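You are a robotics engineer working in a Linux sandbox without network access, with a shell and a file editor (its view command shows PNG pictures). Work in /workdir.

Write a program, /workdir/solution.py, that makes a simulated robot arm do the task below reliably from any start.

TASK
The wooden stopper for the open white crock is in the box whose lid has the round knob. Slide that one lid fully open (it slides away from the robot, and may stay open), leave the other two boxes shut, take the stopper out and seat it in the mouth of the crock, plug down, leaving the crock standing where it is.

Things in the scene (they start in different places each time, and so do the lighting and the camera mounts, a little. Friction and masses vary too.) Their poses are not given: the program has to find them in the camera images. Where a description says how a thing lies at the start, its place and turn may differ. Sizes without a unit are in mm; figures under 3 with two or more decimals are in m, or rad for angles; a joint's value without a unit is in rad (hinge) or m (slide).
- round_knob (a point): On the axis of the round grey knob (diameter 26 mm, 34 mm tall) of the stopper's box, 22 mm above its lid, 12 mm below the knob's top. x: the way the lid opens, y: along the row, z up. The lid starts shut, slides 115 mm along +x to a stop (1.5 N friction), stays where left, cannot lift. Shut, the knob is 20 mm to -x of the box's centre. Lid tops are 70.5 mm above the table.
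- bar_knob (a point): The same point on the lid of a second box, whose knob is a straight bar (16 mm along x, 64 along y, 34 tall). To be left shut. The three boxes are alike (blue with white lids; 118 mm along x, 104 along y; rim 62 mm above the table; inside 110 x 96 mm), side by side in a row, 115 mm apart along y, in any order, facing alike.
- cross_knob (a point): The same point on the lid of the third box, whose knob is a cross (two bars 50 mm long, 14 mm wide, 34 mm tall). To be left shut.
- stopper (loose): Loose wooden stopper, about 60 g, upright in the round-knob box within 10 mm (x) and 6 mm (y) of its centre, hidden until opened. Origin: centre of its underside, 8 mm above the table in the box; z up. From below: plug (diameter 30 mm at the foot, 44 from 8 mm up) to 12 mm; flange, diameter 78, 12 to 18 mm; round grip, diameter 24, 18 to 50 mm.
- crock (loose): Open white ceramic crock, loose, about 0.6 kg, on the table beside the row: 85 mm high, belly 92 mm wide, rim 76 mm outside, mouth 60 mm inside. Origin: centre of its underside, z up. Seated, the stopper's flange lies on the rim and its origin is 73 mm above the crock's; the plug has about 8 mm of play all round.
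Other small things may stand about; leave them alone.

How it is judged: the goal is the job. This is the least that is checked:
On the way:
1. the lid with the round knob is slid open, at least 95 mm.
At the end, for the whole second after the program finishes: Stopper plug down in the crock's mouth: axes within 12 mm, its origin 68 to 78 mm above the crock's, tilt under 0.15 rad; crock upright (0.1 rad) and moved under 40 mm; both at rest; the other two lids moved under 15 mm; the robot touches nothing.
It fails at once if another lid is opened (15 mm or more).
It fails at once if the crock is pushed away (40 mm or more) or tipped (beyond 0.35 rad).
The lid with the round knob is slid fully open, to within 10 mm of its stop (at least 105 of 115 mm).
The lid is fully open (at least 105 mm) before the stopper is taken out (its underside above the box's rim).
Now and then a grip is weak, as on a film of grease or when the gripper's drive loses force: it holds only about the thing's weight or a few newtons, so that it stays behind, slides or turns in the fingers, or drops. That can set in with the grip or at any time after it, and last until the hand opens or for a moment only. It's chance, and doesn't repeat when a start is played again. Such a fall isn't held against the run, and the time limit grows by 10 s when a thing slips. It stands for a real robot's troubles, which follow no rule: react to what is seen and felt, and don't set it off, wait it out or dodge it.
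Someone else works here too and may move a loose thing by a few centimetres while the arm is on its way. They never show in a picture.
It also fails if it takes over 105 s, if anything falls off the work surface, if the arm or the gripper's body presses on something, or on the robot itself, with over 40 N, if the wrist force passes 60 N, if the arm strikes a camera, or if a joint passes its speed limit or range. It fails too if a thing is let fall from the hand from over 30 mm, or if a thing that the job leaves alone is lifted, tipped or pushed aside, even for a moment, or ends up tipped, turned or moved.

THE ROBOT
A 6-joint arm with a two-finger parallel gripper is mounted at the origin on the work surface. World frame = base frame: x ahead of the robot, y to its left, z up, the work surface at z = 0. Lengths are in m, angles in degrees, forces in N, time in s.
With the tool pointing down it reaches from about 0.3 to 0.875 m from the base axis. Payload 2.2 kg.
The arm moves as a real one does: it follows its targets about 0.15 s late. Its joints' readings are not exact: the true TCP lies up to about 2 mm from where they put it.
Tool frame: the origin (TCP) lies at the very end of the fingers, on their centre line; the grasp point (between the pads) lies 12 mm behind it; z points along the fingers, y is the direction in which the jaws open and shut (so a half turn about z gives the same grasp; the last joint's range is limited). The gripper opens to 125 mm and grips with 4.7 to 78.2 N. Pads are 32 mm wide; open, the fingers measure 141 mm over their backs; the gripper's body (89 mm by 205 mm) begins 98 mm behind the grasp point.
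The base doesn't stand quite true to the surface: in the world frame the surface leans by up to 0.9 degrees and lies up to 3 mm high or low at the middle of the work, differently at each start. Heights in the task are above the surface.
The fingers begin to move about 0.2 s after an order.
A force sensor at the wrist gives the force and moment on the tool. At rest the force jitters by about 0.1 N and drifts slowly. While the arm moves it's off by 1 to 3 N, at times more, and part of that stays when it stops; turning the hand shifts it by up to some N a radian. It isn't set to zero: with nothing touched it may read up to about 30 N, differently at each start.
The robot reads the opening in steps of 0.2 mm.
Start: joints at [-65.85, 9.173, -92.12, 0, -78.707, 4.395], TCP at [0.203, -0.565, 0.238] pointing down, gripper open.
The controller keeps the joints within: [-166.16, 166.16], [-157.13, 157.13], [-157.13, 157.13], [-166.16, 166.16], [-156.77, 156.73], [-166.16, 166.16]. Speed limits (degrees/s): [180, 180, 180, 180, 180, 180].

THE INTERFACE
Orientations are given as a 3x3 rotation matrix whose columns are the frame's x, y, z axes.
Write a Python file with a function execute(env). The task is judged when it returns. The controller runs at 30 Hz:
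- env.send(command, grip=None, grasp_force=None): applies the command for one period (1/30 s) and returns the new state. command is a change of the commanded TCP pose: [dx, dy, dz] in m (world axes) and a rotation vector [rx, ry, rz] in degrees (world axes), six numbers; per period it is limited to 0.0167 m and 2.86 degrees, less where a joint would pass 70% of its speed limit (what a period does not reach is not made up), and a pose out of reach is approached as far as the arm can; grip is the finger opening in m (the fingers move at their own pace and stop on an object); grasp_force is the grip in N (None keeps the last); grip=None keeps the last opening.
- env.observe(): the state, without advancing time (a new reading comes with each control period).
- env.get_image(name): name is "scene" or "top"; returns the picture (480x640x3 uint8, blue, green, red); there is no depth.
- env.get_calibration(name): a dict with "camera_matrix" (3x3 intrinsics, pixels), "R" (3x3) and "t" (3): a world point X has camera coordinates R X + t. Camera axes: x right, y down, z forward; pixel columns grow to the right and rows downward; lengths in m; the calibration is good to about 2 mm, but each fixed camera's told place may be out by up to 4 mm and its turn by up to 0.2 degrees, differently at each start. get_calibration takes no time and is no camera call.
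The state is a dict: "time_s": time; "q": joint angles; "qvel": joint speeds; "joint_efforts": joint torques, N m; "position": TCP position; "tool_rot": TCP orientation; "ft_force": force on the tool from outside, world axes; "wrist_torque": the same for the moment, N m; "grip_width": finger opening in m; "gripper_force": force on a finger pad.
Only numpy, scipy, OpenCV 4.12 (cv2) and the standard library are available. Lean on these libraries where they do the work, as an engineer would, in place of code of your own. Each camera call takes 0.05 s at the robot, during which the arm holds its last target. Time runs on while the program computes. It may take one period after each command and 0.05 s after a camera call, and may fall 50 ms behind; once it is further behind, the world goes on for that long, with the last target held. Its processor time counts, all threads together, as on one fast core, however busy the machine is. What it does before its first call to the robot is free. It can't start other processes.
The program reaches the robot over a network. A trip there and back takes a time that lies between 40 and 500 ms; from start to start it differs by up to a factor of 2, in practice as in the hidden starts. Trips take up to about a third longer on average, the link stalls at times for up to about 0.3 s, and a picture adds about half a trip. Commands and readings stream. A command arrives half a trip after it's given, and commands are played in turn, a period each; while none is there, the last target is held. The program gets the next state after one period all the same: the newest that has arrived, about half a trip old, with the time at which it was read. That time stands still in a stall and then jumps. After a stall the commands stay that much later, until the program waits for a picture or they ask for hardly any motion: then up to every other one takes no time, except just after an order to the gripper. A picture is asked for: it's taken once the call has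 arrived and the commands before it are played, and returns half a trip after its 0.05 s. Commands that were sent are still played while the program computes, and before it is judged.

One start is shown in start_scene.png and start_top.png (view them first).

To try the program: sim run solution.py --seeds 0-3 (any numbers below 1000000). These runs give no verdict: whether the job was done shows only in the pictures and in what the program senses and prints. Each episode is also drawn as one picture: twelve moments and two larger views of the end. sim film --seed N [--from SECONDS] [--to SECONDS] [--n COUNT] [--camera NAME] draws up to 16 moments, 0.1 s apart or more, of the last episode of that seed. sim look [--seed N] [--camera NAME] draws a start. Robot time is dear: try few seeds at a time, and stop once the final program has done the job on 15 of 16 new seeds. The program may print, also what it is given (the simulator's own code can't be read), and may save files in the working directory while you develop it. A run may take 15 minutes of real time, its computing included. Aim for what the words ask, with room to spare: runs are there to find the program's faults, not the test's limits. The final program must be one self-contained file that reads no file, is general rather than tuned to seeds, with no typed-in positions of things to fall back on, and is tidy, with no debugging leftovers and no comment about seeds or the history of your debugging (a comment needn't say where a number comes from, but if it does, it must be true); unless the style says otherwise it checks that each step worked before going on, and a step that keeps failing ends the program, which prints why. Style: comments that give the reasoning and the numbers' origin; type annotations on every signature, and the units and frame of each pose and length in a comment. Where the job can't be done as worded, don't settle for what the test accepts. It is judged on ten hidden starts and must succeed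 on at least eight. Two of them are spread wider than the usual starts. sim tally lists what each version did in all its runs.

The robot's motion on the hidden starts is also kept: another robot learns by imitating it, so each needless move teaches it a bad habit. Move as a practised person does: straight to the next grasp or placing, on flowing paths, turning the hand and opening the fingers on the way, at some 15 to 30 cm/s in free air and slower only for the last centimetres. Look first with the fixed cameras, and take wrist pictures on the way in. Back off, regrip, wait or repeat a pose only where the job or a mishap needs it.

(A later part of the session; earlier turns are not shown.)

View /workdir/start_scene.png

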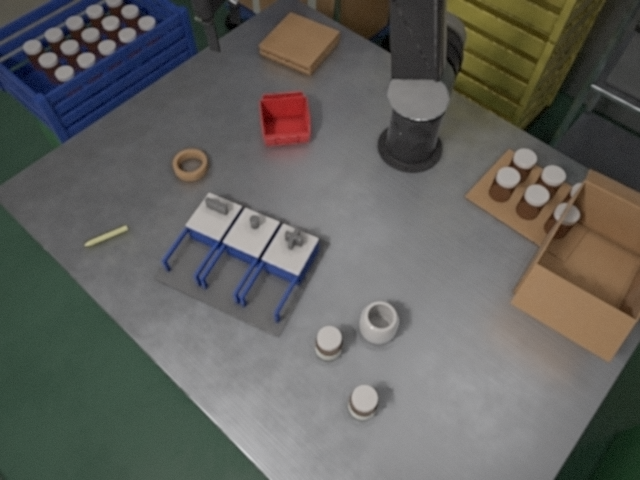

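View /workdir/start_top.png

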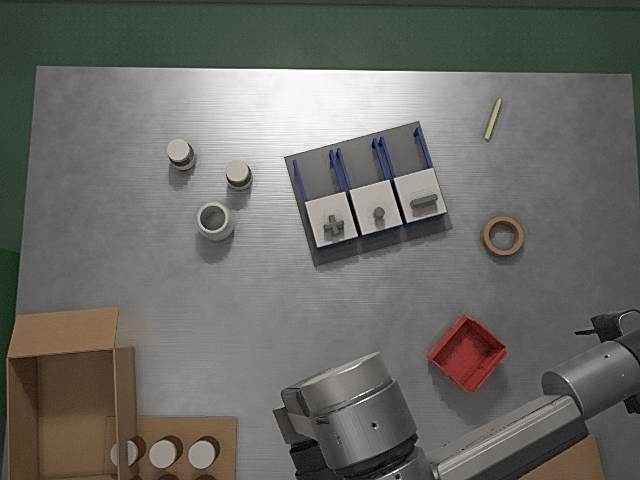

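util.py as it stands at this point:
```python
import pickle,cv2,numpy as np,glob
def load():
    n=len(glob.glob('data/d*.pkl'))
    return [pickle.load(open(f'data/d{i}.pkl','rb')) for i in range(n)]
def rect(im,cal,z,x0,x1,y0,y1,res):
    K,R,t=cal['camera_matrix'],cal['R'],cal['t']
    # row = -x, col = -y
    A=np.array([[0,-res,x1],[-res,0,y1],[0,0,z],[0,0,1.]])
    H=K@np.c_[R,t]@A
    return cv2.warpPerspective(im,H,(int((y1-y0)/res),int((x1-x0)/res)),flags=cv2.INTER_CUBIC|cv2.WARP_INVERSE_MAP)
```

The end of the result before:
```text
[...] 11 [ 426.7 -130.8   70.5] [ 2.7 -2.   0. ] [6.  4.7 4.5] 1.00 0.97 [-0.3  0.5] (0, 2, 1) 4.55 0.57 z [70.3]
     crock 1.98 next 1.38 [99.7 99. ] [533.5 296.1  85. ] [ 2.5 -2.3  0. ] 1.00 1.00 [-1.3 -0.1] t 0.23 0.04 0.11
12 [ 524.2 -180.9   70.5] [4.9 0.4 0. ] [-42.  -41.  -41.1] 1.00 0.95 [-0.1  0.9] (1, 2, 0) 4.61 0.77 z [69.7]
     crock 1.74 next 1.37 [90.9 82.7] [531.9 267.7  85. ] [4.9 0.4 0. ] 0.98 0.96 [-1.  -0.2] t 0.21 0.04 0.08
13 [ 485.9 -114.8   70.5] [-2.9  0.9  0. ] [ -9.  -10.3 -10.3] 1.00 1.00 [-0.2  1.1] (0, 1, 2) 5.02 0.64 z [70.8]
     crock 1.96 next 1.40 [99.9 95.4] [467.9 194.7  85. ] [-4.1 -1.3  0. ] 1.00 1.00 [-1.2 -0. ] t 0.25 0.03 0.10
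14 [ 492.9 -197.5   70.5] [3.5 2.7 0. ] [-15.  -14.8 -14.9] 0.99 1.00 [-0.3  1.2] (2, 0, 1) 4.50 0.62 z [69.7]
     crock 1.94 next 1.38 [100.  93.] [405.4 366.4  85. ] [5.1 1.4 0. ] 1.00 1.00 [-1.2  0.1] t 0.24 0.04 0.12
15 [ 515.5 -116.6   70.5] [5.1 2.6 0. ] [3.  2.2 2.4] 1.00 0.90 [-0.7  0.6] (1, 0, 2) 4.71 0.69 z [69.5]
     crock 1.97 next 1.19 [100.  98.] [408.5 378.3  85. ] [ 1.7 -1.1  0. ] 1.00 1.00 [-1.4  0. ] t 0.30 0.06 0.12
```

```bash
cd /workdir; cat > mot.py <<'E'
PERIOD = 1 / 30

def hand_down(yaw: float) -> Rotation:
    """Tool pointing down, jaws along heading yaw."""
    jaw = np.array([np.cos(yaw), np.sin(yaw), 0.0])
    return Rotation.from_matrix(np.c_[np.cross(jaw, -UP), jaw, -UP])


def plan(points: Sequence[Array], speeds: Sequence[float], blend: float, accel: float = 0.8) -> Array:
    points = np.array(points)
    pieces, limits, start = [], [], points[0]
    def add(a, b, c, v0, v1):
        n = max(3, int((np.linalg.norm(b - a) + np.linalg.norm(c - b)) / 0.0005))
        u = np.linspace(0, 1, n, endpoint=False)[:, None]
        pieces.append((1 - u)**2 * a + 2 * u * (1 - u) * b + u**2 * c)
        limits.append(np.where(u[:,0] < 0.5, v0, v1))
    for i in range(1, len(points) - 1):
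        back, on = points[i - 1] - points[i], points[i + 1] - points[i]
        lb, lo = np.linalg.norm(back), np.linalg.norm(on)
        a = points[i] + back * min(blend / lb, 0.5); c = points[i] + on * min(blend / lo, 0.5)
        if np.linalg.norm(a - start) > 1e-5: add(start, (start + a) / 2, a, speeds[i - 1], speeds[i - 1])
        add(a, points[i], c, speeds[i - 1], speeds[i]); start = c
    add(start, (start + points[-1]) / 2, points[-1], speeds[-1], speeds[-1])
    path = np.vstack(pieces + [points[-1:]]); v = np.concatenate(limits + [[0.0]]); v[0] = 0
    d = np.diff(path, axis=0); ds = np.linalg.norm(d, axis=1); tang = d / ds[:, None]
    curv = np.linalg.norm(np.diff(tang, axis=0), axis=1) / ds[1:]
    v[1:-1] = np.minimum(v[1:-1], np.sqrt(accel / (curv + 1e-6)))
    for i in range(1, len(v)): v[i] = min(v[i], np.sqrt(v[i - 1]**2 + 2 * accel * ds[i - 1]))
    for i in range(len(v) - 2, -1, -1): v[i] = min(v[i], np.sqrt(v[i + 1]**2 + 2 * accel * ds[i]))
    t = np.r_[0, np.cumsum(2 * ds / (v[1:] + v[:-1]))]
    ticks = np.linspace(0, t[-1], int(np.ceil(t[-1] / PERIOD)) + 1)[1:]
    return np.stack([np.interp(ticks, t, path[:, k]) for k in range(3)], axis=1)
E
cat > x1_body.py <<'E'
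import pickle
def execute(env):
    log=[];pics={}
    s=env.observe()
    st={'p':s['position'].copy(),'r':Rotation.from_matrix(s['tool_rot']),'tag':''}
    def send(p,r,**k):
        s=env.send(np.r_[p-st['p'],(r*st['r'].inv()).as_rotvec(degrees=True)],**k)
        st['p'],st['r']=p,r; log.append((st['tag'],p.copy(),s)); return s
    def move(tag,pts,sp,r=None,blend=0.04,**k):
        st['tag']=tag
        P=plan([st['p']]+pts,sp,blend); sl=Slerp([0,1],Rotation.concatenate([st['r'],r if r is not None else st['r']]))
        for i,p in enumerate(P):
            u=min(1,(i+1)/len(P)/0.8); send(p,sl(u*u*(3-2*u)),**k)
    def wait(tag,n,**k):
        st['tag']=tag
        for i in range(n): s=send(st['p'],st['r'],**k)
        return s
    def look(tag):
        V=[]
        for c in('top','scene'):
            im=env.get_image(c); pics[tag+'_'+c]=(im,env.get_calibration(c),env.observe()); V.append(View(im,env.get_calibration(c)))
        return V
    V=look('start')
    c,y=search_row(V[0]);F=[fit_row(v,c,y) for v in V]
    S=sum(knob_scores(v,f[0],f[1]) for v,f in zip(V,F))
    slot=max(itertools.permutations(range(3)),key=lambda p:sum(S[s,k] for s,k in enumerate(p))).index(0)
    c=triangulate(V,[f[0] for f in F]);y=(F[0][1]+F[1][1])/2;R=turn_z(y);ex=R[:,0]
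    box=c+R@[0,(slot-1)*BOX_PITCH,0]; box[2]=0
    E=[rim_evidence(v,WORK_CENTRE+CROCK_Z*UP,WORK_HALF,0.003) for v in V]
    p=E[0][0].reshape(-1,3)[sum(cv2.dilate(e[1],np.ones((5,5))) for e in E).argmax()]
    C=[]
    for v in V:
        a,sc=rim_evidence(v,p,(0.016,0.016),0.002); C.append(fit_rim(v,a.reshape(-1,3)[sc.argmax()])[0])
    cr=triangulate(V,C)
    print(box,y,cr)
    k=box+ex*KNOB_X+UP*0.081
    r=hand_down(y+np.pi)
    move('app',[k+UP*.07,k],[.28,.1],r,grip=0.06,grasp_force=10)
    wait('w',15)
    wait('close',35,grip=0.0)
    move('slide',[k+ex*.105],[.15])
    wait('w',15)
    move('stop',[k+ex*.119],[.008])
    wait('w',20)
    move('back',[k+ex*.112],[.03])
    wait('open',20,grip=0.06)
    look('open')
    g=box+UP*.034
    move('over',[st['p']+UP*.045,box+UP*.125],[.15,.15])
    look('over')
    move('down',[g],[.1])
    wait('w',10)
    wait('close',35,grip=0.0,grasp_force=15)
    look('grasp')
    move('lift',[g+UP*.12],[.15])
    wait('w',15)
    look('lift')
    h=cr.copy();h[2]=.073+.026
    move('carry',[h+UP*.055],[.2])
    wait('w',15)
    look('hover')
    move('down',[h+UP*.01],[.08])
    wait('w',10)
    f0=env.observe()['ft_force'][2]
    st['tag']='touch'
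    for i in range(75):
        s=send(st['p']-UP*.0003,st['r'])
        if s['ft_force'][2]-f0>12:break
    wait('w',20)
    look('seat')
    wait('open',20,grip=0.06)
    move('up',[st['p']+UP*.08],[.15])
    look('end')
    import os
    pickle.dump((log,pics,box,y,cr),open('/workdir/x%d.pkl'%int(abs(box[0])*1000),'wb'))
E
cat vis.py mot.py x1_body.py > x1.py; sim run x1.py --seeds 0; ls . pics
```

```text
seed 0: ran (31.68 s, 0.11 s of it while the program computed)
  peaks (forces smoothed over 0.04 s; joint_speed as a share of its limit): {'wrist_N': 33.98, 'joint_speed': 0.33}
  printed:
    [ 0.59305066 -0.21412416  0.        ] -0.4464837803492427 [0.39303267 0.27778259 0.08747018]
seed 0 drawn, picture: /workdir/pics/film_17_0.png
1 run
.:
collect.py
data
m_scene0.png
m_top0.png
mont.py
mot.py
pics
r.png
start_scene.png
start_top.png
t1.py
util.py
vis.py
x1.py
x1_body.py
x593.pkl

pics:
film_17_0.png
look_1.png
```

View /workdir/pics/film_17_0.png

```bash
cd /workdir; python3 -c "
from util import *
np.set_printoptions(precision=1,suppress=True,linewidth=200)
log,pics,box,y,cr=pickle.load(open('x593.pkl','rb'))
f0=log[0][2]['ft_force']
for i,(t,p,s) in enumerate(log):
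  if i%3==0: print(i,t,'%.2f'%s['time_s'],p*1e3,(s['position']-p)*1e3,s['ft_force']-f0,'%.1f %.1f'%(s['grip_width']*1e3,s['gripper_force']))
T=['open','over','grasp','lift','hover','seat','end']
def crop(t,c):
  im,cal,s=pics[t+'_'+c]
  p=(box if t in T[:4] else cr*[1,1,0])+[0,0,.1]
  u=cal['camera_matrix']@(cal['R']@p+cal['t']);u=u[:2]/u[2]
  return cv2.resize(cv2.getRectSubPix(im,(150,150),tuple(u)),None,fx=3,fy=3,interpolation=cv2.INTER_CUBIC)
T2=T+['start']
cv2.imwrite('r.png',np.vstack([np.hstack([crop(t,c) for t in TT]) for TT in (T2[:4],T2[4:]) for c in('top','scene')]))
"
```

View /workdir/r.png

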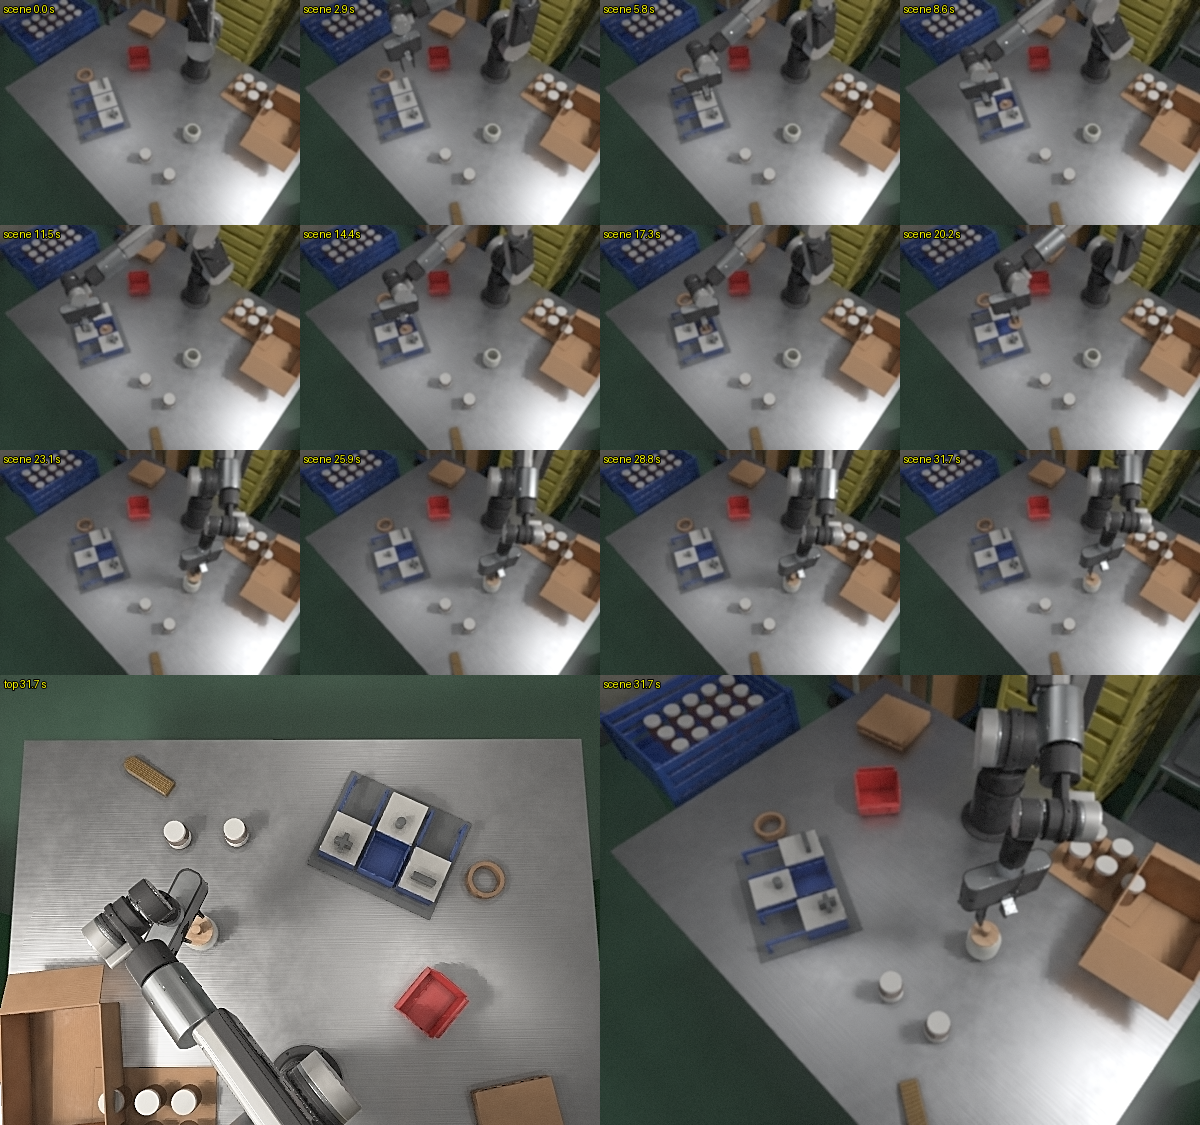

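```text
0 app 0.93 [ 201.9 -559.2  232.8] [-0.4 -0.3  0.1] [0. 0. 0.] 125.1 0.0
3 app 1.07 [ 206.7 -554.7  231.7] [-5.1 -4.8  1.1] [0.  0.  0.2] 125.1 0.0
6 app 1.17 [ 217.2 -544.7  229.4] [-15.6 -14.8   3.4] [0. 0. 0.] 125.1 0.0
9 app 1.25 [ 233.4 -529.3  225.9] [-31.9 -30.2   6.9] [-0.  -0.1  0. ] 125.1 0.0
12 app 1.32 [ 253.4 -510.4  221.5] [-51.8 -49.1  11.5] [-0.7 -0.2 -0.3] 125.1 0.0
15 app 1.41 [ 273.5 -491.4  217.1] [-69.9 -67.7  17.3] [-1.   0.1 -0.2] 123.9 0.0
18 app 1.57 [ 293.5 -472.3  212.7] [-75.8 -76.7  21.5] [-1.6 -0.8  0.4] 86.3 0.0
21 app 1.66 [ 313.6 -453.3  208.3] [-83.5 -84.1  23.3] [ 0.1 -0.9  1.1] 66.2 0.0
24 app 1.77 [ 333.6 -434.3  203.9] [-83.2 -84.   23.5] [-0.2  1.8 -0.8] 60.7 0.0
27 app 1.84 [ 353.7 -415.3  199.5] [-88.3 -89.   24.8] [ 1.1 -0.2 -0.2] 60.1 0.0
30 app 1.94 [ 373.8 -396.3  195.1] [-88.3 -89.1  25. ] [ 2.6 -0.5 -0.3] 60.1 0.0
33 app 2.02 [ 393.8 -377.3  190.7] [-91.7 -92.3  25.8] [ 2.1 -0.1 -0.5] 60.1 0.0
36 app 2.15 [ 413.9 -358.2  186.3] [-86.8 -87.5  24.8] [ 0.6  0.4 -0.6] 60.1 0.0
39 app 2.22 [ 433.9 -339.2  181.9] [-93.5 -93.9  26.2] [ 0.3 -1.6  0.7] 60.1 0.0
42 app 2.37 [ 454.  -320.2  177.5] [-83.6 -84.4  24.1] [ 1.5 -0.7 -0.7] 60.1 0.0
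45 app 2.42 [ 474.1 -301.2  173.1] [-93.7 -93.9  26.7] [ 2.4 -0.3 -0. ] 60.1 0.0
48 app 2.52 [ 494.1 -282.2  168.7] [-93.5 -94.2  27.4] [ 1.6 -1.7 -0.3] 60.1 0.0
51 app 2.62 [ 514.2 -263.2  164.3] [-93.8 -94.1  27.1] [ 3.  -1.9  0.1] 60.1 0.0
54 app 2.77 [ 534.2 -244.1  159.9] [-85.7 -83.9  23.2] [ 7.   2.1 -1.9] 60.1 0.0
57 app 2.88 [ 552.7 -226.7  155.4] [-89.7 -87.9  24.7] [ 2.5 -4.5  0.3] 60.1 0.0
60 app 2.97 [ 564.5 -215.5  147.9] [-84.8 -83.6  28.9] [ 4.1 -1.7  1.2] 60.1 0.0
63 app 3.02 [ 570.1 -210.1  140. ] [-80.9 -79.9  34.5] [ 2.5 -5.1  1.9] 60.1 0.0
66 app 3.15 [ 573.4 -207.1  131.2] [-57.8 -57.9  37.4] [ 4.5 -2.2 -0.4] 60.1 0.0
69 app 3.27 [ 574.8 -205.7  121.4] [-36.3 -37.5  41.9] [ 5.3 -2.2  1.1] 60.1 0.0
72 app 3.34 [ 575.  -205.5  111.4] [-23.7 -25.6  47.8] [ 5.7 -3.  -0.1] 60.1 0.0
75 app 3.47 [ 575.  -205.5  101.4] [-10.7 -12.5  48.4] [ 5.  -2.  -0.1] 60.1 0.0
78 app 3.54 [ 575.  -205.5   91.4] [-6.5 -8.6 52.3] [ 5.2 -2.5 -1.3] 60.1 0.0
81 app 3.62 [ 575.  -205.5   82.8] [-3.1 -6.7 54.8] [ 4.2 -2.8 -0.9] 60.1 0.0
84 w 3.77 [ 575.  -205.5   81. ] [ 1.7 -6.1 44.2] [ 5.2 -3.3  1. ] 60.1 0.0
87 w 3.82 [ 575.  -205.5   81. ] [ 1.7 -6.  39. ] [ 5.7 -2.9  0.1] 60.1 0.0
90 w 3.94 [ 575.  -205.5   81. ] [ 1.1 -5.7 25.8] [ 4.1 -2.3 -1. ] 60.1 0.0
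93 w 4.05 [ 575.  -205.5   81. ] [ 1.  -5.6 15. ] [ 4.9 -3.1 -0.1] 60.1 0.0
96 w 4.15 [ 575.  -205.5   81. ] [ 0.1 -5.2  7.6] [ 4.4 -3.3 -1.3] 60.1 0.0
99 close 4.22 [ 575.  -205.5   81. ] [ 0.4 -5.2  6. ] [ 4.5 -3.2 -0.4] 60.1 0.0
102 close 4.29 [ 575.  -205.5   81. ] [ 1.4 -5.4  6.2] [ 4.6 -2.9  0. ] 60.1 0.0
105 close 4.46 [ 575.  -205.5   81. ] [ 1.5 -5.3  6.1] [ 4.5 -2.8 -0.4] 60.1 0.0
108 close 4.51 [ 575.  -205.5   81. ] [ 1.7 -5.4  6.3] [ 4.7 -3.  -0. ] 60.1 0.0
111 close 4.65 [ 575.  -205.5   81. ] [ 1.5 -5.3  6.1] [ 4.5 -2.8 -0.1] 60.1 0.0
114 close 4.68 [ 575.  -205.5   81. ] [ 1.5 -5.3  6. ] [ 4.3 -3.2  0.3] 60.1 0.0
117 close 4.78 [ 575.  -205.5   81. ] [ 1.4 -5.3  5.8] [ 4.3 -3.  -0.3] 46.9 0.0
120 close 4.97 [ 575.  -205.5   81. ] [ 1.3 -5.3  5.7] [ 4.4 -2.8  0.4] 25.8 10.0
123 close 5.03 [ 575.  -205.5   81. ] [ 1.3 -5.2  5.7] [ 4.2 -2.7  0.3] 25.8 10.0
126 close 5.12 [ 575.  -205.5   81. ] [ 1.3 -5.3  5.7] [ 4.2 -2.8  0.4] 25.8 10.0
129 close 5.27 [ 575.  -205.5   81. ] [ 1.3 -5.3  5.7] [ 4.3 -2.8  0.6] 25.8 10.0
132 close 5.37 [ 575.  -205.5   81. ] [ 1.3 -5.3  5.7] [ 4.4 -2.7  0.7] 25.8 10.0
135 slide 5.43 [ 576.6 -206.2   81. ] [-0.3 -4.5  5.7] [ 4.2 -2.6  0.6] 25.8 10.0
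138 slide 5.55 [ 584.8 -210.2   81. ] [-8.4 -0.6  5.7] [ 4.2 -2.8  0.9] 25.8 10.0
141 slide 5.66 [ 597.9 -216.4   81. ] [-21.6   5.7   5.7] [ 4.4 -2.7  0.7] 25.8 10.0
144 slide 5.78 [ 611.2 -222.8   81. ] [-34.9  12.1   5.7] [ 3.9 -2.5  3. ] 25.8 10.0
147 slide 5.84 [ 624.6 -229.2   81. ] [-47.8  18.3   5.6] [ 2.2 -2.6  6.9] 25.8 10.0
150 slide 5.94 [ 637.9 -235.6   81. ] [-57.   22.8   5.7] [ 1.1 -4.1  6.3] 25.8 10.0
153 slide 6.06 [ 651.3 -242.    81. ] [-58.4  23.5   5.6] [ 1.8 -4.4  6.3] 25.8 10.0
156 slide 6.14 [ 663.5 -247.8   81. ] [-59.9  24.2   5.6] [ 0.8 -4.2  7.4] 25.8 10.0
159 slide 6.26 [ 669.3 -250.6   81. ] [-50.2  19.6   5.6] [ 0.5 -5.1  8.4] 25.8 10.0
162 w 6.31 [ 669.7 -250.8   81. ] [-43.9  16.6   5.5] [ 0.7 -5.2  8.1] 25.8 10.0
165 w 6.47 [ 669.7 -250.8   81. ] [-21.5   6.    5.5] [ 1.3 -4.   9.2] 25.8 10.0
168 w 6.57 [ 669.7 -250.8   81. ] [-9.8  0.5  5.5] [ 2.  -5.1  9.8] 25.8 10.0
171 w 6.65 [ 669.7 -250.8   81. ] [-2.5 -3.   5.4] [ 4.1 -4.2 10.9] 25.8 10.0
174 w 6.78 [ 669.7 -250.8   81. ] [ 1.  -4.7  5.4] [ 2.6 -4.  10.6] 25.8 10.0
177 stop 6.87 [ 670.  -250.9   81. ] [ 1.1 -4.7  5.4] [ 2.3 -3.8 10. ] 25.8 10.0
180 stop 6.97 [ 670.4 -251.2   81. ] [ 0.7 -4.5  5.4] [ 2.1 -3.9  9.5] 25.8 10.0
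183 stop 7.06 [ 671.2 -251.5   81. ] [-0.  -4.2  5.4] [ 2.3 -3.8  9.4] 25.8 10.0
186 stop 7.16 [ 671.9 -251.9   81. ] [-0.7 -3.8  5.5] [ 2.2 -3.6  9.5] 25.8 10.0
189 stop 7.27 [ 672.6 -252.2   81. ] [-1.3 -3.6  5.5] [ 2.  -3.8  9.3] 25.8 10.0
192 stop 7.33 [ 673.3 -252.5   81. ] [-1.9 -3.3  5.4] [ 2.4 -3.8  9.4] 25.8 10.0
195 stop 7.42 [ 674.  -252.9   81. ] [-2.2 -3.1  5.4] [ 1.9 -4.   9.3] 25.8 10.0
198 stop 7.57 [ 674.7 -253.2   81. ] [-2.  -3.2  5.4] [ 2.5 -3.8  9.4] 25.8 10.0
201 stop 7.66 [ 675.4 -253.6   81. ] [-2.  -3.2  5.5] [ 2.3 -3.7  9.5] 25.8 10.0
204 stop 7.76 [ 676.2 -253.9   81. ] [-2.  -3.2  5.4] [ 2.4 -3.6  9.6] 25.8 10.0
207 stop 7.87 [ 676.9 -254.2   81. ] [-1.9 -3.2  5.4] [ 2.5 -3.8  9.7] 25.8 10.0
210 stop 7.97 [ 677.6 -254.6   81. ] [-1.9 -3.3  5.5] [ 2.2 -3.9  9.5] 25.8 10.0
213 stop 8.07 [ 678.3 -254.9   81. ] [-1.9 -3.2  5.4] [ 2.3 -3.6  9.7] 25.8 10.0
216 stop 8.12 [ 679.  -255.3   81. ] [-2.3 -3.   5.4] [ 2.3 -3.6  9.8] 25.8 10.0
219 stop 8.21 [ 679.7 -255.6   81. ] [-2.3 -3.   5.4] [ 2.1 -3.6 10. ] 25.8 10.0
222 stop 8.37 [ 680.4 -256.    81. ] [-1.9 -3.2  5.4] [ 2.2 -4.2  9.7] 25.8 10.0
225 stop 8.47 [ 681.1 -256.3   81. ] [-1.9 -3.2  5.4] [ 2.  -3.9  9.9] 25.8 10.0
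228 stop 8.57 [ 681.9 -256.6   81. ] [-1.9 -3.2  5.4] [ 2.6 -3.8  9.7] 25.8 10.0
231 stop 8.66 [ 682.2 -256.8   81. ] [-2.1 -3.1  5.4] [ 1.2 -3.4 10.5] 25.8 10.0
234 w 8.73 [ 682.3 -256.9   81. ] [-2.3 -3.1  5.4] [ 0.6 -2.5 11.1] 25.8 10.0
237 w 8.84 [ 682.3 -256.9   81. ] [-2.3 -3.   5.3] [-0.8 -1.9 11.8] 25.8 10.0
240 w 8.92 [ 682.3 -256.9   81. ] [-2.3 -3.1  5.3] [-1.7 -1.4 13.1] 25.8 10.0
243 w 9.01 [ 682.3 -256.9   81. ] [-2.3 -3.   5.3] [-2.4 -0.8 13.6] 25.8 10.0
246 w 9.18 [ 682.3 -256.9   81. ] [-2.3 -3.1  5.3] [-3.4 -0.4 14.5] 25.8 10.0
249 w 9.26 [ 682.3 -256.9   81. ] [-2.3 -3.   5.3] [-3.5 -0.4 14.5] 25.8 10.0
252 w 9.36 [ 682.3 -256.9   81. ] [-2.3 -3.   5.3] [-3.5 -0.2 14.2] 25.8 10.0
255 back 9.45 [ 680.4 -255.9   81. ] [-0.4 -4.   5.2] [-3.4 -0.3 14.3] 25.8 10.0
258 back 9.57 [ 678.  -254.8   81. ] [ 2.1 -5.1  5.2] [-3.4 -0.3 14.5] 25.8 10.0
261 back 9.66 [ 676.  -253.8   81. ] [ 4.  -6.1  5.3] [-3.4 -0.5 14.3] 25.8 10.0
264 open 9.77 [ 676.  -253.8   81. ] [ 4.1 -6.   5.3] [-3.6 -0.3 14.4] 25.8 10.0
267 open 9.87 [ 676.  -253.8   81. ] [ 4.  -6.   5.2] [-1.3 -1.1 12.3] 25.8 10.0
270 open 9.97 [ 676.  -253.8   81. ] [ 4.  -6.   5.3] [ 2.1 -2.6  9.5] 25.8 10.0
273 open 10.06 [ 676.  -253.8   81. ] [ 4.  -6.   5.3] [ 6.1 -3.7  6.4] 25.8 10.0
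276 open 10.15 [ 676.  -253.8   81. ] [ 3.2 -5.7  5.2] [ 5.7 -3.2  6.6] 25.8 10.0
279 open 10.24 [ 676.  -253.8   81. ] [ 1.6 -4.9  3.8] [ 3.  -2.3  0.7] 33.3 0.0
282 over 11.32 [ 676.  -253.8   81.5] [ 1.2 -5.2  4.9] [ 4.2 -3.1 -0.1] 60.1 0.0
285 over 11.43 [ 676.  -253.8   88. ] [ 1.3 -5.2 -1.4] [ 4.5 -2.7 -0. ] 60.1 0.0
288 over 11.53 [ 676.  -253.8  101.6] [  1.2  -5.2 -15. ] [ 4.3 -2.9  0.1] 60.1 0.0
291 over 11.60 [ 673.6 -252.7  113.6] [  3.6  -6.4 -27. ] [ 4.4 -2.8 -0. ] 60.1 0.0
294 over 11.72 [ 664.7 -248.4  121.5] [ 12.3 -10.6 -34.8] [ 4.4 -3.1 -0.4] 60.1 0.0
297 over 11.82 [ 651.7 -242.2  125. ] [ 24.4 -16.5 -35.3] [ 3.9 -3.4 -1.2] 60.1 0.0
300 over 11.93 [ 638.4 -235.8  125.5] [ 38.1 -23.  -24.5] [ 5.3 -4.  -0.3] 60.1 0.0
303 over 12.03 [ 625.  -229.4  125.4] [ 51.9 -29.7 -10.2] [ 5.6 -4.   0.1] 60.1 0.0
306 over 12.12 [ 611.6 -223.   125.2] [ 60.1 -34.6   0.7] [ 6.4 -4.2  1. ] 60.1 0.0
309 over 12.22 [ 599.3 -217.1  125.1] [ 59.9 -34.9   6. ] [ 5.  -3.4  1.2] 60.1 0.0
312 over 12.32 [ 593.5 -214.3  125. ] [ 53.2 -31.6   8.1] [ 5.  -2.7 -0.1] 60.1 0.0
315 down 13.36 [ 593.1 -214.1  123.3] [ 1.4 -5.2  7.5] [ 4.5 -2.9  0. ] 60.1 0.0
318 down 13.46 [ 593.1 -214.1  115.1] [ 1.4 -5.2 15.8] [ 4.5 -2.9  0.1] 60.1 0.0
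321 down 13.56 [ 593.1 -214.1  105.4] [ 1.4 -5.2 25.4] [ 4.4 -3.1  0.2] 60.1 0.0
324 down 13.68 [ 593.1 -214.1   95.7] [ 1.3 -5.2 35.1] [ 4.6 -2.9  0.1] 60.1 0.0
327 down 13.78 [ 593.1 -214.1   86. ] [ 1.9 -5.3 44.1] [ 4.4 -3.   1.3] 60.1 0.0
330 down 13.88 [ 593.1 -214.1   76.3] [ 2.3 -5.4 48.4] [ 4.  -3.7  0.6] 60.1 0.0
333 down 13.95 [ 593.1 -214.1   66.6] [ 1.5 -5.2 51.7] [ 3.3 -3.2  0.7] 60.1 0.0
336 down 14.05 [ 593.1 -214.1   56.9] [ 0.8 -4.9 51.2] [ 3.9 -2.3  0. ] 60.1 0.0
339 down 14.18 [ 593.1 -214.1   47.2] [ 1.  -5.  48.2] [ 4.2 -2.4  0.4] 60.1 0.0
342 down 14.28 [ 593.1 -214.1   37.8] [ 1.2 -5.  48.9] [ 4.6 -3.4 -0.1] 60.1 0.0
345 down 14.38 [ 593.1 -214.1   34. ] [ 1.3 -5.1 43.2] [ 4.7 -3.8  0.5] 60.1 0.0
348 w 14.43 [ 593.1 -214.1   34. ] [ 1.3 -5.1 37.6] [ 4.3 -2.7 -1. ] 60.1 0.0
351 w 14.57 [ 593.1 -214.1   34. ] [ 1.3 -5.2 23.9] [ 4.5 -3.3  0.3] 60.1 0.0
354 w 14.68 [ 593.1 -214.1   34. ] [ 1.1 -5.1 13.6] [ 4.6 -2.9 -0.1] 60.1 0.0
357 close 14.75 [ 593.1 -214.1   34. ] [ 0.4 -4.9  8.6] [ 4.3 -3.2 -0.8] 60.1 0.0
360 close 14.82 [ 593.1 -214.1   34. ] [ 0.2 -4.8  6.2] [ 4.  -2.7 -0.5] 60.1 0.0
363 close 14.97 [ 593.1 -214.1   34. ] [ 1.6 -5.4  6.2] [ 4.6 -2.9  0.2] 60.1 0.0
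366 close 15.07 [ 593.1 -214.1   34. ] [ 1.3 -5.3  5.9] [ 4.2 -2.7 -0.1] 60.1 0.0
369 close 15.12 [ 593.1 -214.1   34. ] [ 1.6 -5.3  6.2] [ 4.4 -2.9  0.2] 60.1 0.0
372 close 15.25 [ 593.1 -214.1   34. ] [ 1.4 -5.3  6. ] [ 4.3 -2.8  0. ] 46.9 0.0
375 close 15.36 [ 593.1 -214.1   34. ] [ 1.8 -5.4  6.2] [ 4.8 -3.3 -0.4] 22.9 15.0
378 close 15.47 [ 593.1 -214.1   34. ] [ 1.8 -5.4  6.2] [ 4.6 -3.   1.2] 22.9 15.0
381 close 15.57 [ 593.1 -214.1   34. ] [ 1.8 -5.4  6.1] [ 4.5 -2.8  1.8] 22.9 15.0
384 close 15.67 [ 593.1 -214.1   34. ] [ 1.8 -5.4  6.1] [ 4.4 -2.9  2.1] 22.9 15.0
387 close 15.73 [ 593.1 -214.1   34. ] [ 1.8 -5.4  6.1] [ 4.6 -2.8  2.8] 22.9 15.0
390 close 15.88 [ 593.1 -214.1   34. ] [ 1.8 -5.4  6.1] [ 4.7 -2.9  3.7] 22.9 15.0
393 lift 16.95 [ 593.1 -214.1   37.9] [ 1.8 -5.4  2.2] [ 4.9 -2.7  5.5] 22.9 15.0
396 lift 17.05 [ 593.1 -214.1   49.6] [ 1.8 -5.5 -9.5] [ 4.9 -2.8  5.4] 22.9 15.0
399 lift 17.15 [ 593.1 -214.1   64.4] [  1.8  -5.4 -24.3] [ 4.7 -2.9  5.4] 22.9 15.0
402 lift 17.23 [ 593.1 -214.1   79.2] [  1.8  -5.4 -39.1] [ 4.9 -2.8  5.5] 22.9 15.0
405 lift 17.30 [ 593.1 -214.1   94. ] [  1.2  -5.3 -53.8] [ 5.7 -3.4 -1.1] 22.9 15.0
408 lift 17.44 [ 593.1 -214.1  108.8] [ -2.4  -4.2 -60.1] [ 4.3 -3.3 -3.1] 22.9 15.0
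411 lift 17.55 [ 593.1 -214.1  123.6] [ -0.2  -4.9 -59.9] [ 4.6 -1.9 -2.5] 22.9 15.0
414 lift 17.62 [ 593.1 -214.1  138.4] [  1.   -5.2 -62.9] [ 5.1 -1.7 -1.8] 22.9 15.0
417 lift 17.73 [ 593.1 -214.1  150.1] [  1.5  -5.3 -59.2] [ 3.4 -3.  -0.9] 22.9 15.0
420 lift 17.86 [ 593.1 -214.1  154. ] [  1.4  -5.2 -43.5] [ 5.  -2.1 -1.2] 22.9 15.0
423 w 17.95 [ 593.1 -214.1  154. ] [  1.3  -5.2 -30.1] [ 4.2 -1.1  0.2] 22.9 15.0
426 w 17.98 [ 593.1 -214.1  154. ] [  1.3  -5.2 -26.4] [ 3.8 -1.9 -0.1] 22.9 15.0
429 w 18.16 [ 593.1 -214.1  154. ] [ 2.2 -5.5 -1.5] [ 4.1 -3.3 -0.2] 22.9 15.0
432 w 18.23 [ 593.1 -214.1  154. ] [ 2.5 -5.6  3.3] [ 4.3 -3.9  0.4] 22.9 15.0
435 w 18.34 [ 593.1 -214.1  154. ] [ 1.2 -5.2  4.7] [ 4.4 -3.1 -0.4] 22.9 15.0
438 carry 19.36 [ 591.6 -210.5  154. ] [ 2.7 -8.7  5.6] [ 4.4 -3.  -1. ] 22.9 15.0
441 carry 19.46 [ 587.1 -199.6  154. ] [  7.2 -19.6   5.6] [ 4.5 -2.9 -0.6] 22.9 15.0
444 carry 19.56 [ 580.1 -182.2  154. ] [ 14.2 -37.    5.6] [ 4.7 -3.  -0.6] 22.9 15.0
447 carry 19.68 [ 572.6 -163.9  154. ] [ 21.7 -55.2   6. ] [ 4.5 -3.5 -1.5] 22.9 15.0
450 carry 19.77 [ 565.2 -145.5  154. ] [ 27.4 -69.3   7. ] [ 5.  -4.2 -0.2] 22.9 15.0
453 carry 19.82 [ 557.7 -127.2  154. ] [ 33.  -83.6   6.7] [ 4.5 -4.7 -0.2] 22.9 15.0
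456 carry 19.97 [ 550.2 -108.8  154. ] [ 32.  -80.5   6.4] [ 5.2 -4.2 -0.4] 22.9 15.0
459 carry 20.08 [542.8 -90.5 154. ] [ 31.9 -79.7   6.5] [ 4.8 -3.2 -2.3] 22.9 15.0
462 carry 20.13 [535.3 -72.1 154. ] [ 35.7 -89.1   6.5] [ 5.4 -4.2 -1. ] 22.9 15.0
465 carry 20.23 [527.9 -53.8 154. ] [ 35.9 -89.3   6.8] [ 3.4 -3.2 -1.3] 22.9 15.0
468 carry 20.37 [520.4 -35.4 154. ] [ 33.6 -83.4   7.1] [ 3.4 -2.2 -0.3] 22.9 15.0
471 carry 20.47 [512.9 -17.1 154. ] [ 36.5 -90.    7. ] [ 4.5 -5.3 -0.4] 22.9 15.0
474 carry 20.57 [505.5   1.2 154. ] [ 36.5 -91.2   6.1] [ 4.8 -2.9 -0.8] 22.9 15.0
477 carry 20.64 [498.   19.6 154. ] [ 39.3 -98.9   6. ] [ 5.  -4.6 -1.3] 22.9 15.0
480 carry 20.78 [490.6  37.9 154. ] [ 36.6 -91.7   6.2] [ 3.1 -4.3 -0.3] 22.9 15.0
483 carry 20.85 [483.1  56.3 154. ] [ 39.1 -97.8   6.3] [ 4.8 -3.4  0.3] 22.9 15.0
486 carry 20.98 [475.6  74.6 154. ] [ 37.3 -93.2   6.4] [ 5.7 -4.2 -1.6] 22.9 15.0
489 carry 21.07 [468.2  93.  154. ] [ 37.5 -93.2   6.5] [ 5.7 -3.6 -0.9] 22.9 15.0
492 carry 21.17 [460.7 111.3 154. ] [ 38.4 -94.7   6.5] [ 5.7 -3.3 -0.4] 22.9 15.0
495 carry 21.27 [453.3 129.7 154. ] [ 38.7 -94.6   6.6] [ 5.4 -2.6 -0.2] 22.9 15.0
498 carry 21.33 [445.8 148.  154. ] [  41.4 -100.7    6.6] [ 5.5 -2.8 -0.7] 22.9 15.0
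501 carry 21.44 [438.3 166.4 154. ] [ 41.1 -99.1   6.7] [ 3.8 -3.1  0.2] 22.9 15.0
504 carry 21.57 [430.9 184.7 154. ] [ 39.2 -94.4   6.7] [ 4.8 -1.7 -1.2] 22.9 15.0
507 carry 21.68 [423.4 203.1 154. ] [ 37.9 -91.4   6.7] [ 4.6 -1.7 -0.7] 22.9 15.0
510 carry 21.78 [415.9 221.4 154. ] [ 37.9 -91.3   6.7] [ 5.  -1.5 -0.6] 22.9 15.0
513 carry 21.87 [408.5 239.8 154. ] [ 39.2 -94.3   6.8] [ 5.1 -2.7  0.7] 22.9 15.0
516 carry 21.96 [401.1 258.  154. ] [ 39.7 -95.7   6.8] [ 5.1 -1.7 -0.4] 22.9 15.0
519 carry 22.02 [395.7 271.3 154. ] [ 40.1 -96.8   6.7] [ 4.  -2.4 -0.4] 22.9 15.0
522 carry 22.15 [393.2 277.4 154. ] [ 32.8 -80.1   6.6] [ 4.6 -2.8 -1.4] 22.9 15.0
525 w 22.15 [393.  277.8 154. ] [ 32.9 -80.5   6.6] [ 4.6 -2.8 -1.4] 22.9 15.0
528 w 22.37 [393.  277.8 154. ] [ 15.9 -41.3   6. ] [ 4.3 -1.2 -1. ] 22.9 15.0
531 w 22.48 [393.  277.8 154. ] [  8.4 -23.4   6. ] [ 3.2 -0.8 -1.1] 22.9 15.0
534 w 22.57 [393.  277.8 154. ] [  5.6 -16.4   5.9] [ 4.4 -3.3 -0.2] 22.9 15.0
537 w 22.68 [393.  277.8 154. ] [  3.  -10.    5.7] [ 4.1 -2.8 -0.8] 22.9 15.0
540 down 23.69 [393.  277.8 152.2] [ 1.2 -5.2  7.4] [ 4.4 -3.1 -0.7] 22.9 15.0
543 down 23.79 [393.  277.8 144.8] [ 1.2 -5.2 14.9] [ 4.4 -2.9 -0.7] 22.9 15.0
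546 down 23.88 [393.  277.8 136.8] [ 1.2 -5.2 22.8] [ 4.5 -2.9 -0.8] 22.9 15.0
549 down 23.96 [393.  277.8 128.9] [ 1.2 -5.2 30.8] [ 4.7 -2.8 -0.6] 22.9 15.0
552 down 24.06 [393.  277.8 120.9] [ 1.2 -5.2 38.4] [ 4.  -3.2 -0.7] 22.9 15.0
555 down 24.06 [393.  277.8 113. ] [ 1.2 -5.2 46.3] [ 4.  -3.2 -0.7] 22.9 15.0
558 down 24.06 [393.  277.8 109. ] [ 1.2 -5.2 50.3] [ 4.  -3.2 -0.7] 22.9 15.0
561 w 24.38 [393.  277.8 109. ] [ 0.4 -5.9 29.6] [ 3.9 -3.2 -2.2] 22.9 15.0
564 w 24.49 [393.  277.8 109. ] [ 1.  -5.4 28.3] [ 4.1 -3.4 -0.4] 22.9 15.0
567 w 24.59 [393.  277.8 109. ] [ 2.5 -4.2 25.7] [ 5.2 -2.3  1.4] 22.9 15.0
570 touch 24.68 [393.  277.8 108.4] [ 1.6 -4.9 19.1] [ 3.7 -2.2 -0.4] 22.9 15.0
573 touch 24.75 [393.  277.8 107.5] [ 1.1 -5.3 14.5] [ 3.8 -3.3 -1.4] 22.9 15.0
576 touch 24.86 [393.  277.8 106.6] [ 0.3 -5.9  9.1] [ 4.8 -2.9 -1.8] 22.9 15.0
579 touch 24.98 [393.  277.8 105.7] [ 1.1 -5.3  9.2] [ 4.6 -3.  -0.8] 22.9 15.0
582 touch 25.08 [393.  277.8 104.8] [ 1.5 -4.9 10. ] [ 4.5 -2.8 -0.9] 22.9 15.0
585 touch 25.18 [393.  277.8 103.9] [ 1.6 -4.9 10.1] [ 4.4 -3.1 -0.5] 22.9 15.0
588 touch 25.27 [393.  277.8 103. ] [ 1.3 -5.1  9.9] [ 4.5 -3.1 -0.4] 22.9 15.0
591 touch 25.39 [393.  277.8 102.1] [ 1.3 -5.1  9.6] [ 4.4 -2.9 -0.8] 22.9 15.0
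594 touch 25.49 [393.  277.8 101.2] [ 1.3 -5.1  9.6] [ 4.9 -2.6 -0.7] 22.9 15.0
597 touch 25.57 [393.  277.8 100.3] [ 1.2 -5.2  9.8] [ 4.6 -3.  -0.7] 22.9 15.0
600 touch 25.68 [393.  277.8  99.4] [ 1.3 -5.1 10. ] [ 4.2 -2.8 -0.6] 22.9 15.0
603 touch 25.78 [393.  277.8  98.5] [ 1.4 -5.1 10.3] [ 4.2 -2.8  2. ] 22.9 15.0
606 touch 25.78 [393.  277.8  97.6] [ 1.4 -5.1 11.2] [ 4.2 -2.8  2. ] 22.9 15.0
609 touch 25.96 [393.  277.8  96.7] [ 1.4 -5.  11.9] [ 1.5 -4.  11.1] 22.9 15.0
612 w 26.05 [393.  277.8  96.1] [ 1.5 -5.  12.4] [ 0.4 -4.3 15.3] 22.9 15.0
615 w 26.15 [393.  277.8  96.1] [ 1.6 -4.9 12.4] [-0.1 -4.9 18.2] 22.9 15.0
618 w 26.24 [393.  277.8  96.1] [ 1.8 -4.8 12.4] [-1.  -5.1 20.9] 22.9 15.0
621 w 26.39 [393.  277.8  96.1] [ 2.2 -4.7 12.3] [-1.7 -6.1 27. ] 22.9 15.0
624 w 26.48 [393.  277.8  96.1] [ 2.2 -4.7 12.2] [-3.1 -6.6 31.1] 22.9 15.0
627 w 26.56 [393.  277.8  96.1] [ 2.3 -4.6 12.1] [-3.6 -6.3 33. ] 22.9 15.0
630 w 26.68 [393.  277.8  96.1] [ 2.4 -4.3 11.7] [-3.5 -5.8 31.1] 22.9 15.0
633 open 27.75 [393.  277.8  96.1] [ 2.4 -4.3 11.7] [-3.6 -6.1 31.8] 22.9 15.0
636 open 27.88 [393.  277.8  96.1] [ 2.4 -4.3 11.7] [-3.5 -6.  31.7] 22.9 15.0
639 open 27.98 [393.  277.8  96.1] [ 2.5 -4.3 11.7] [-3.7 -6.1 31.8] 22.9 15.0
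642 open 28.09 [393.  277.8  96.1] [ 2.4 -4.3 11.7] [-3.5 -6.  31.7] 22.9 15.0
645 open 28.13 [393.  277.8  96.1] [ 2.4 -4.3 11.6] [-3.6 -5.9 31.8] 22.9 15.0
648 open 28.22 [393.  277.8  96.1] [ 3.8 -3.   8.3] [ 6.  -0.4 -0.4] 29.0 0.0
651 open 28.37 [393.  277.8  96.1] [ 1.5 -5.1  5.4] [ 4.6 -3.   0.9] 57.1 0.0
654 up 28.42 [393.  277.8 100. ] [ 1.2 -5.2  1.3] [ 3.8 -3.   0.6] 59.1 0.0
657 up 28.42 [393.  277.8 111.5] [  1.2  -5.2 -10.3] [ 3.8 -3.   0.6] 59.1 0.0
660 up 28.67 [393.  277.8 126.3] [  1.2  -5.3 -25.1] [ 4.7 -3.  -0.3] 60.1 0.0
663 up 28.77 [393.  277.8 141. ] [  1.3  -5.1 -39.7] [ 4.6 -3.   0.1] 60.1 0.0
666 up 28.85 [393.  277.8 155.8] [  1.2  -5.2 -54.6] [ 4.5 -2.9 -0.2] 60.1 0.0
669 up 28.98 [393.  277.8 169.2] [  1.1  -5.3 -68. ] [ 5.6 -1.7 -0.4] 60.1 0.0
672 up 29.06 [393.  277.8 175.6] [ -1.   -7.  -72.1] [ 4.  -3.  -1.2] 60.1 0.0
```

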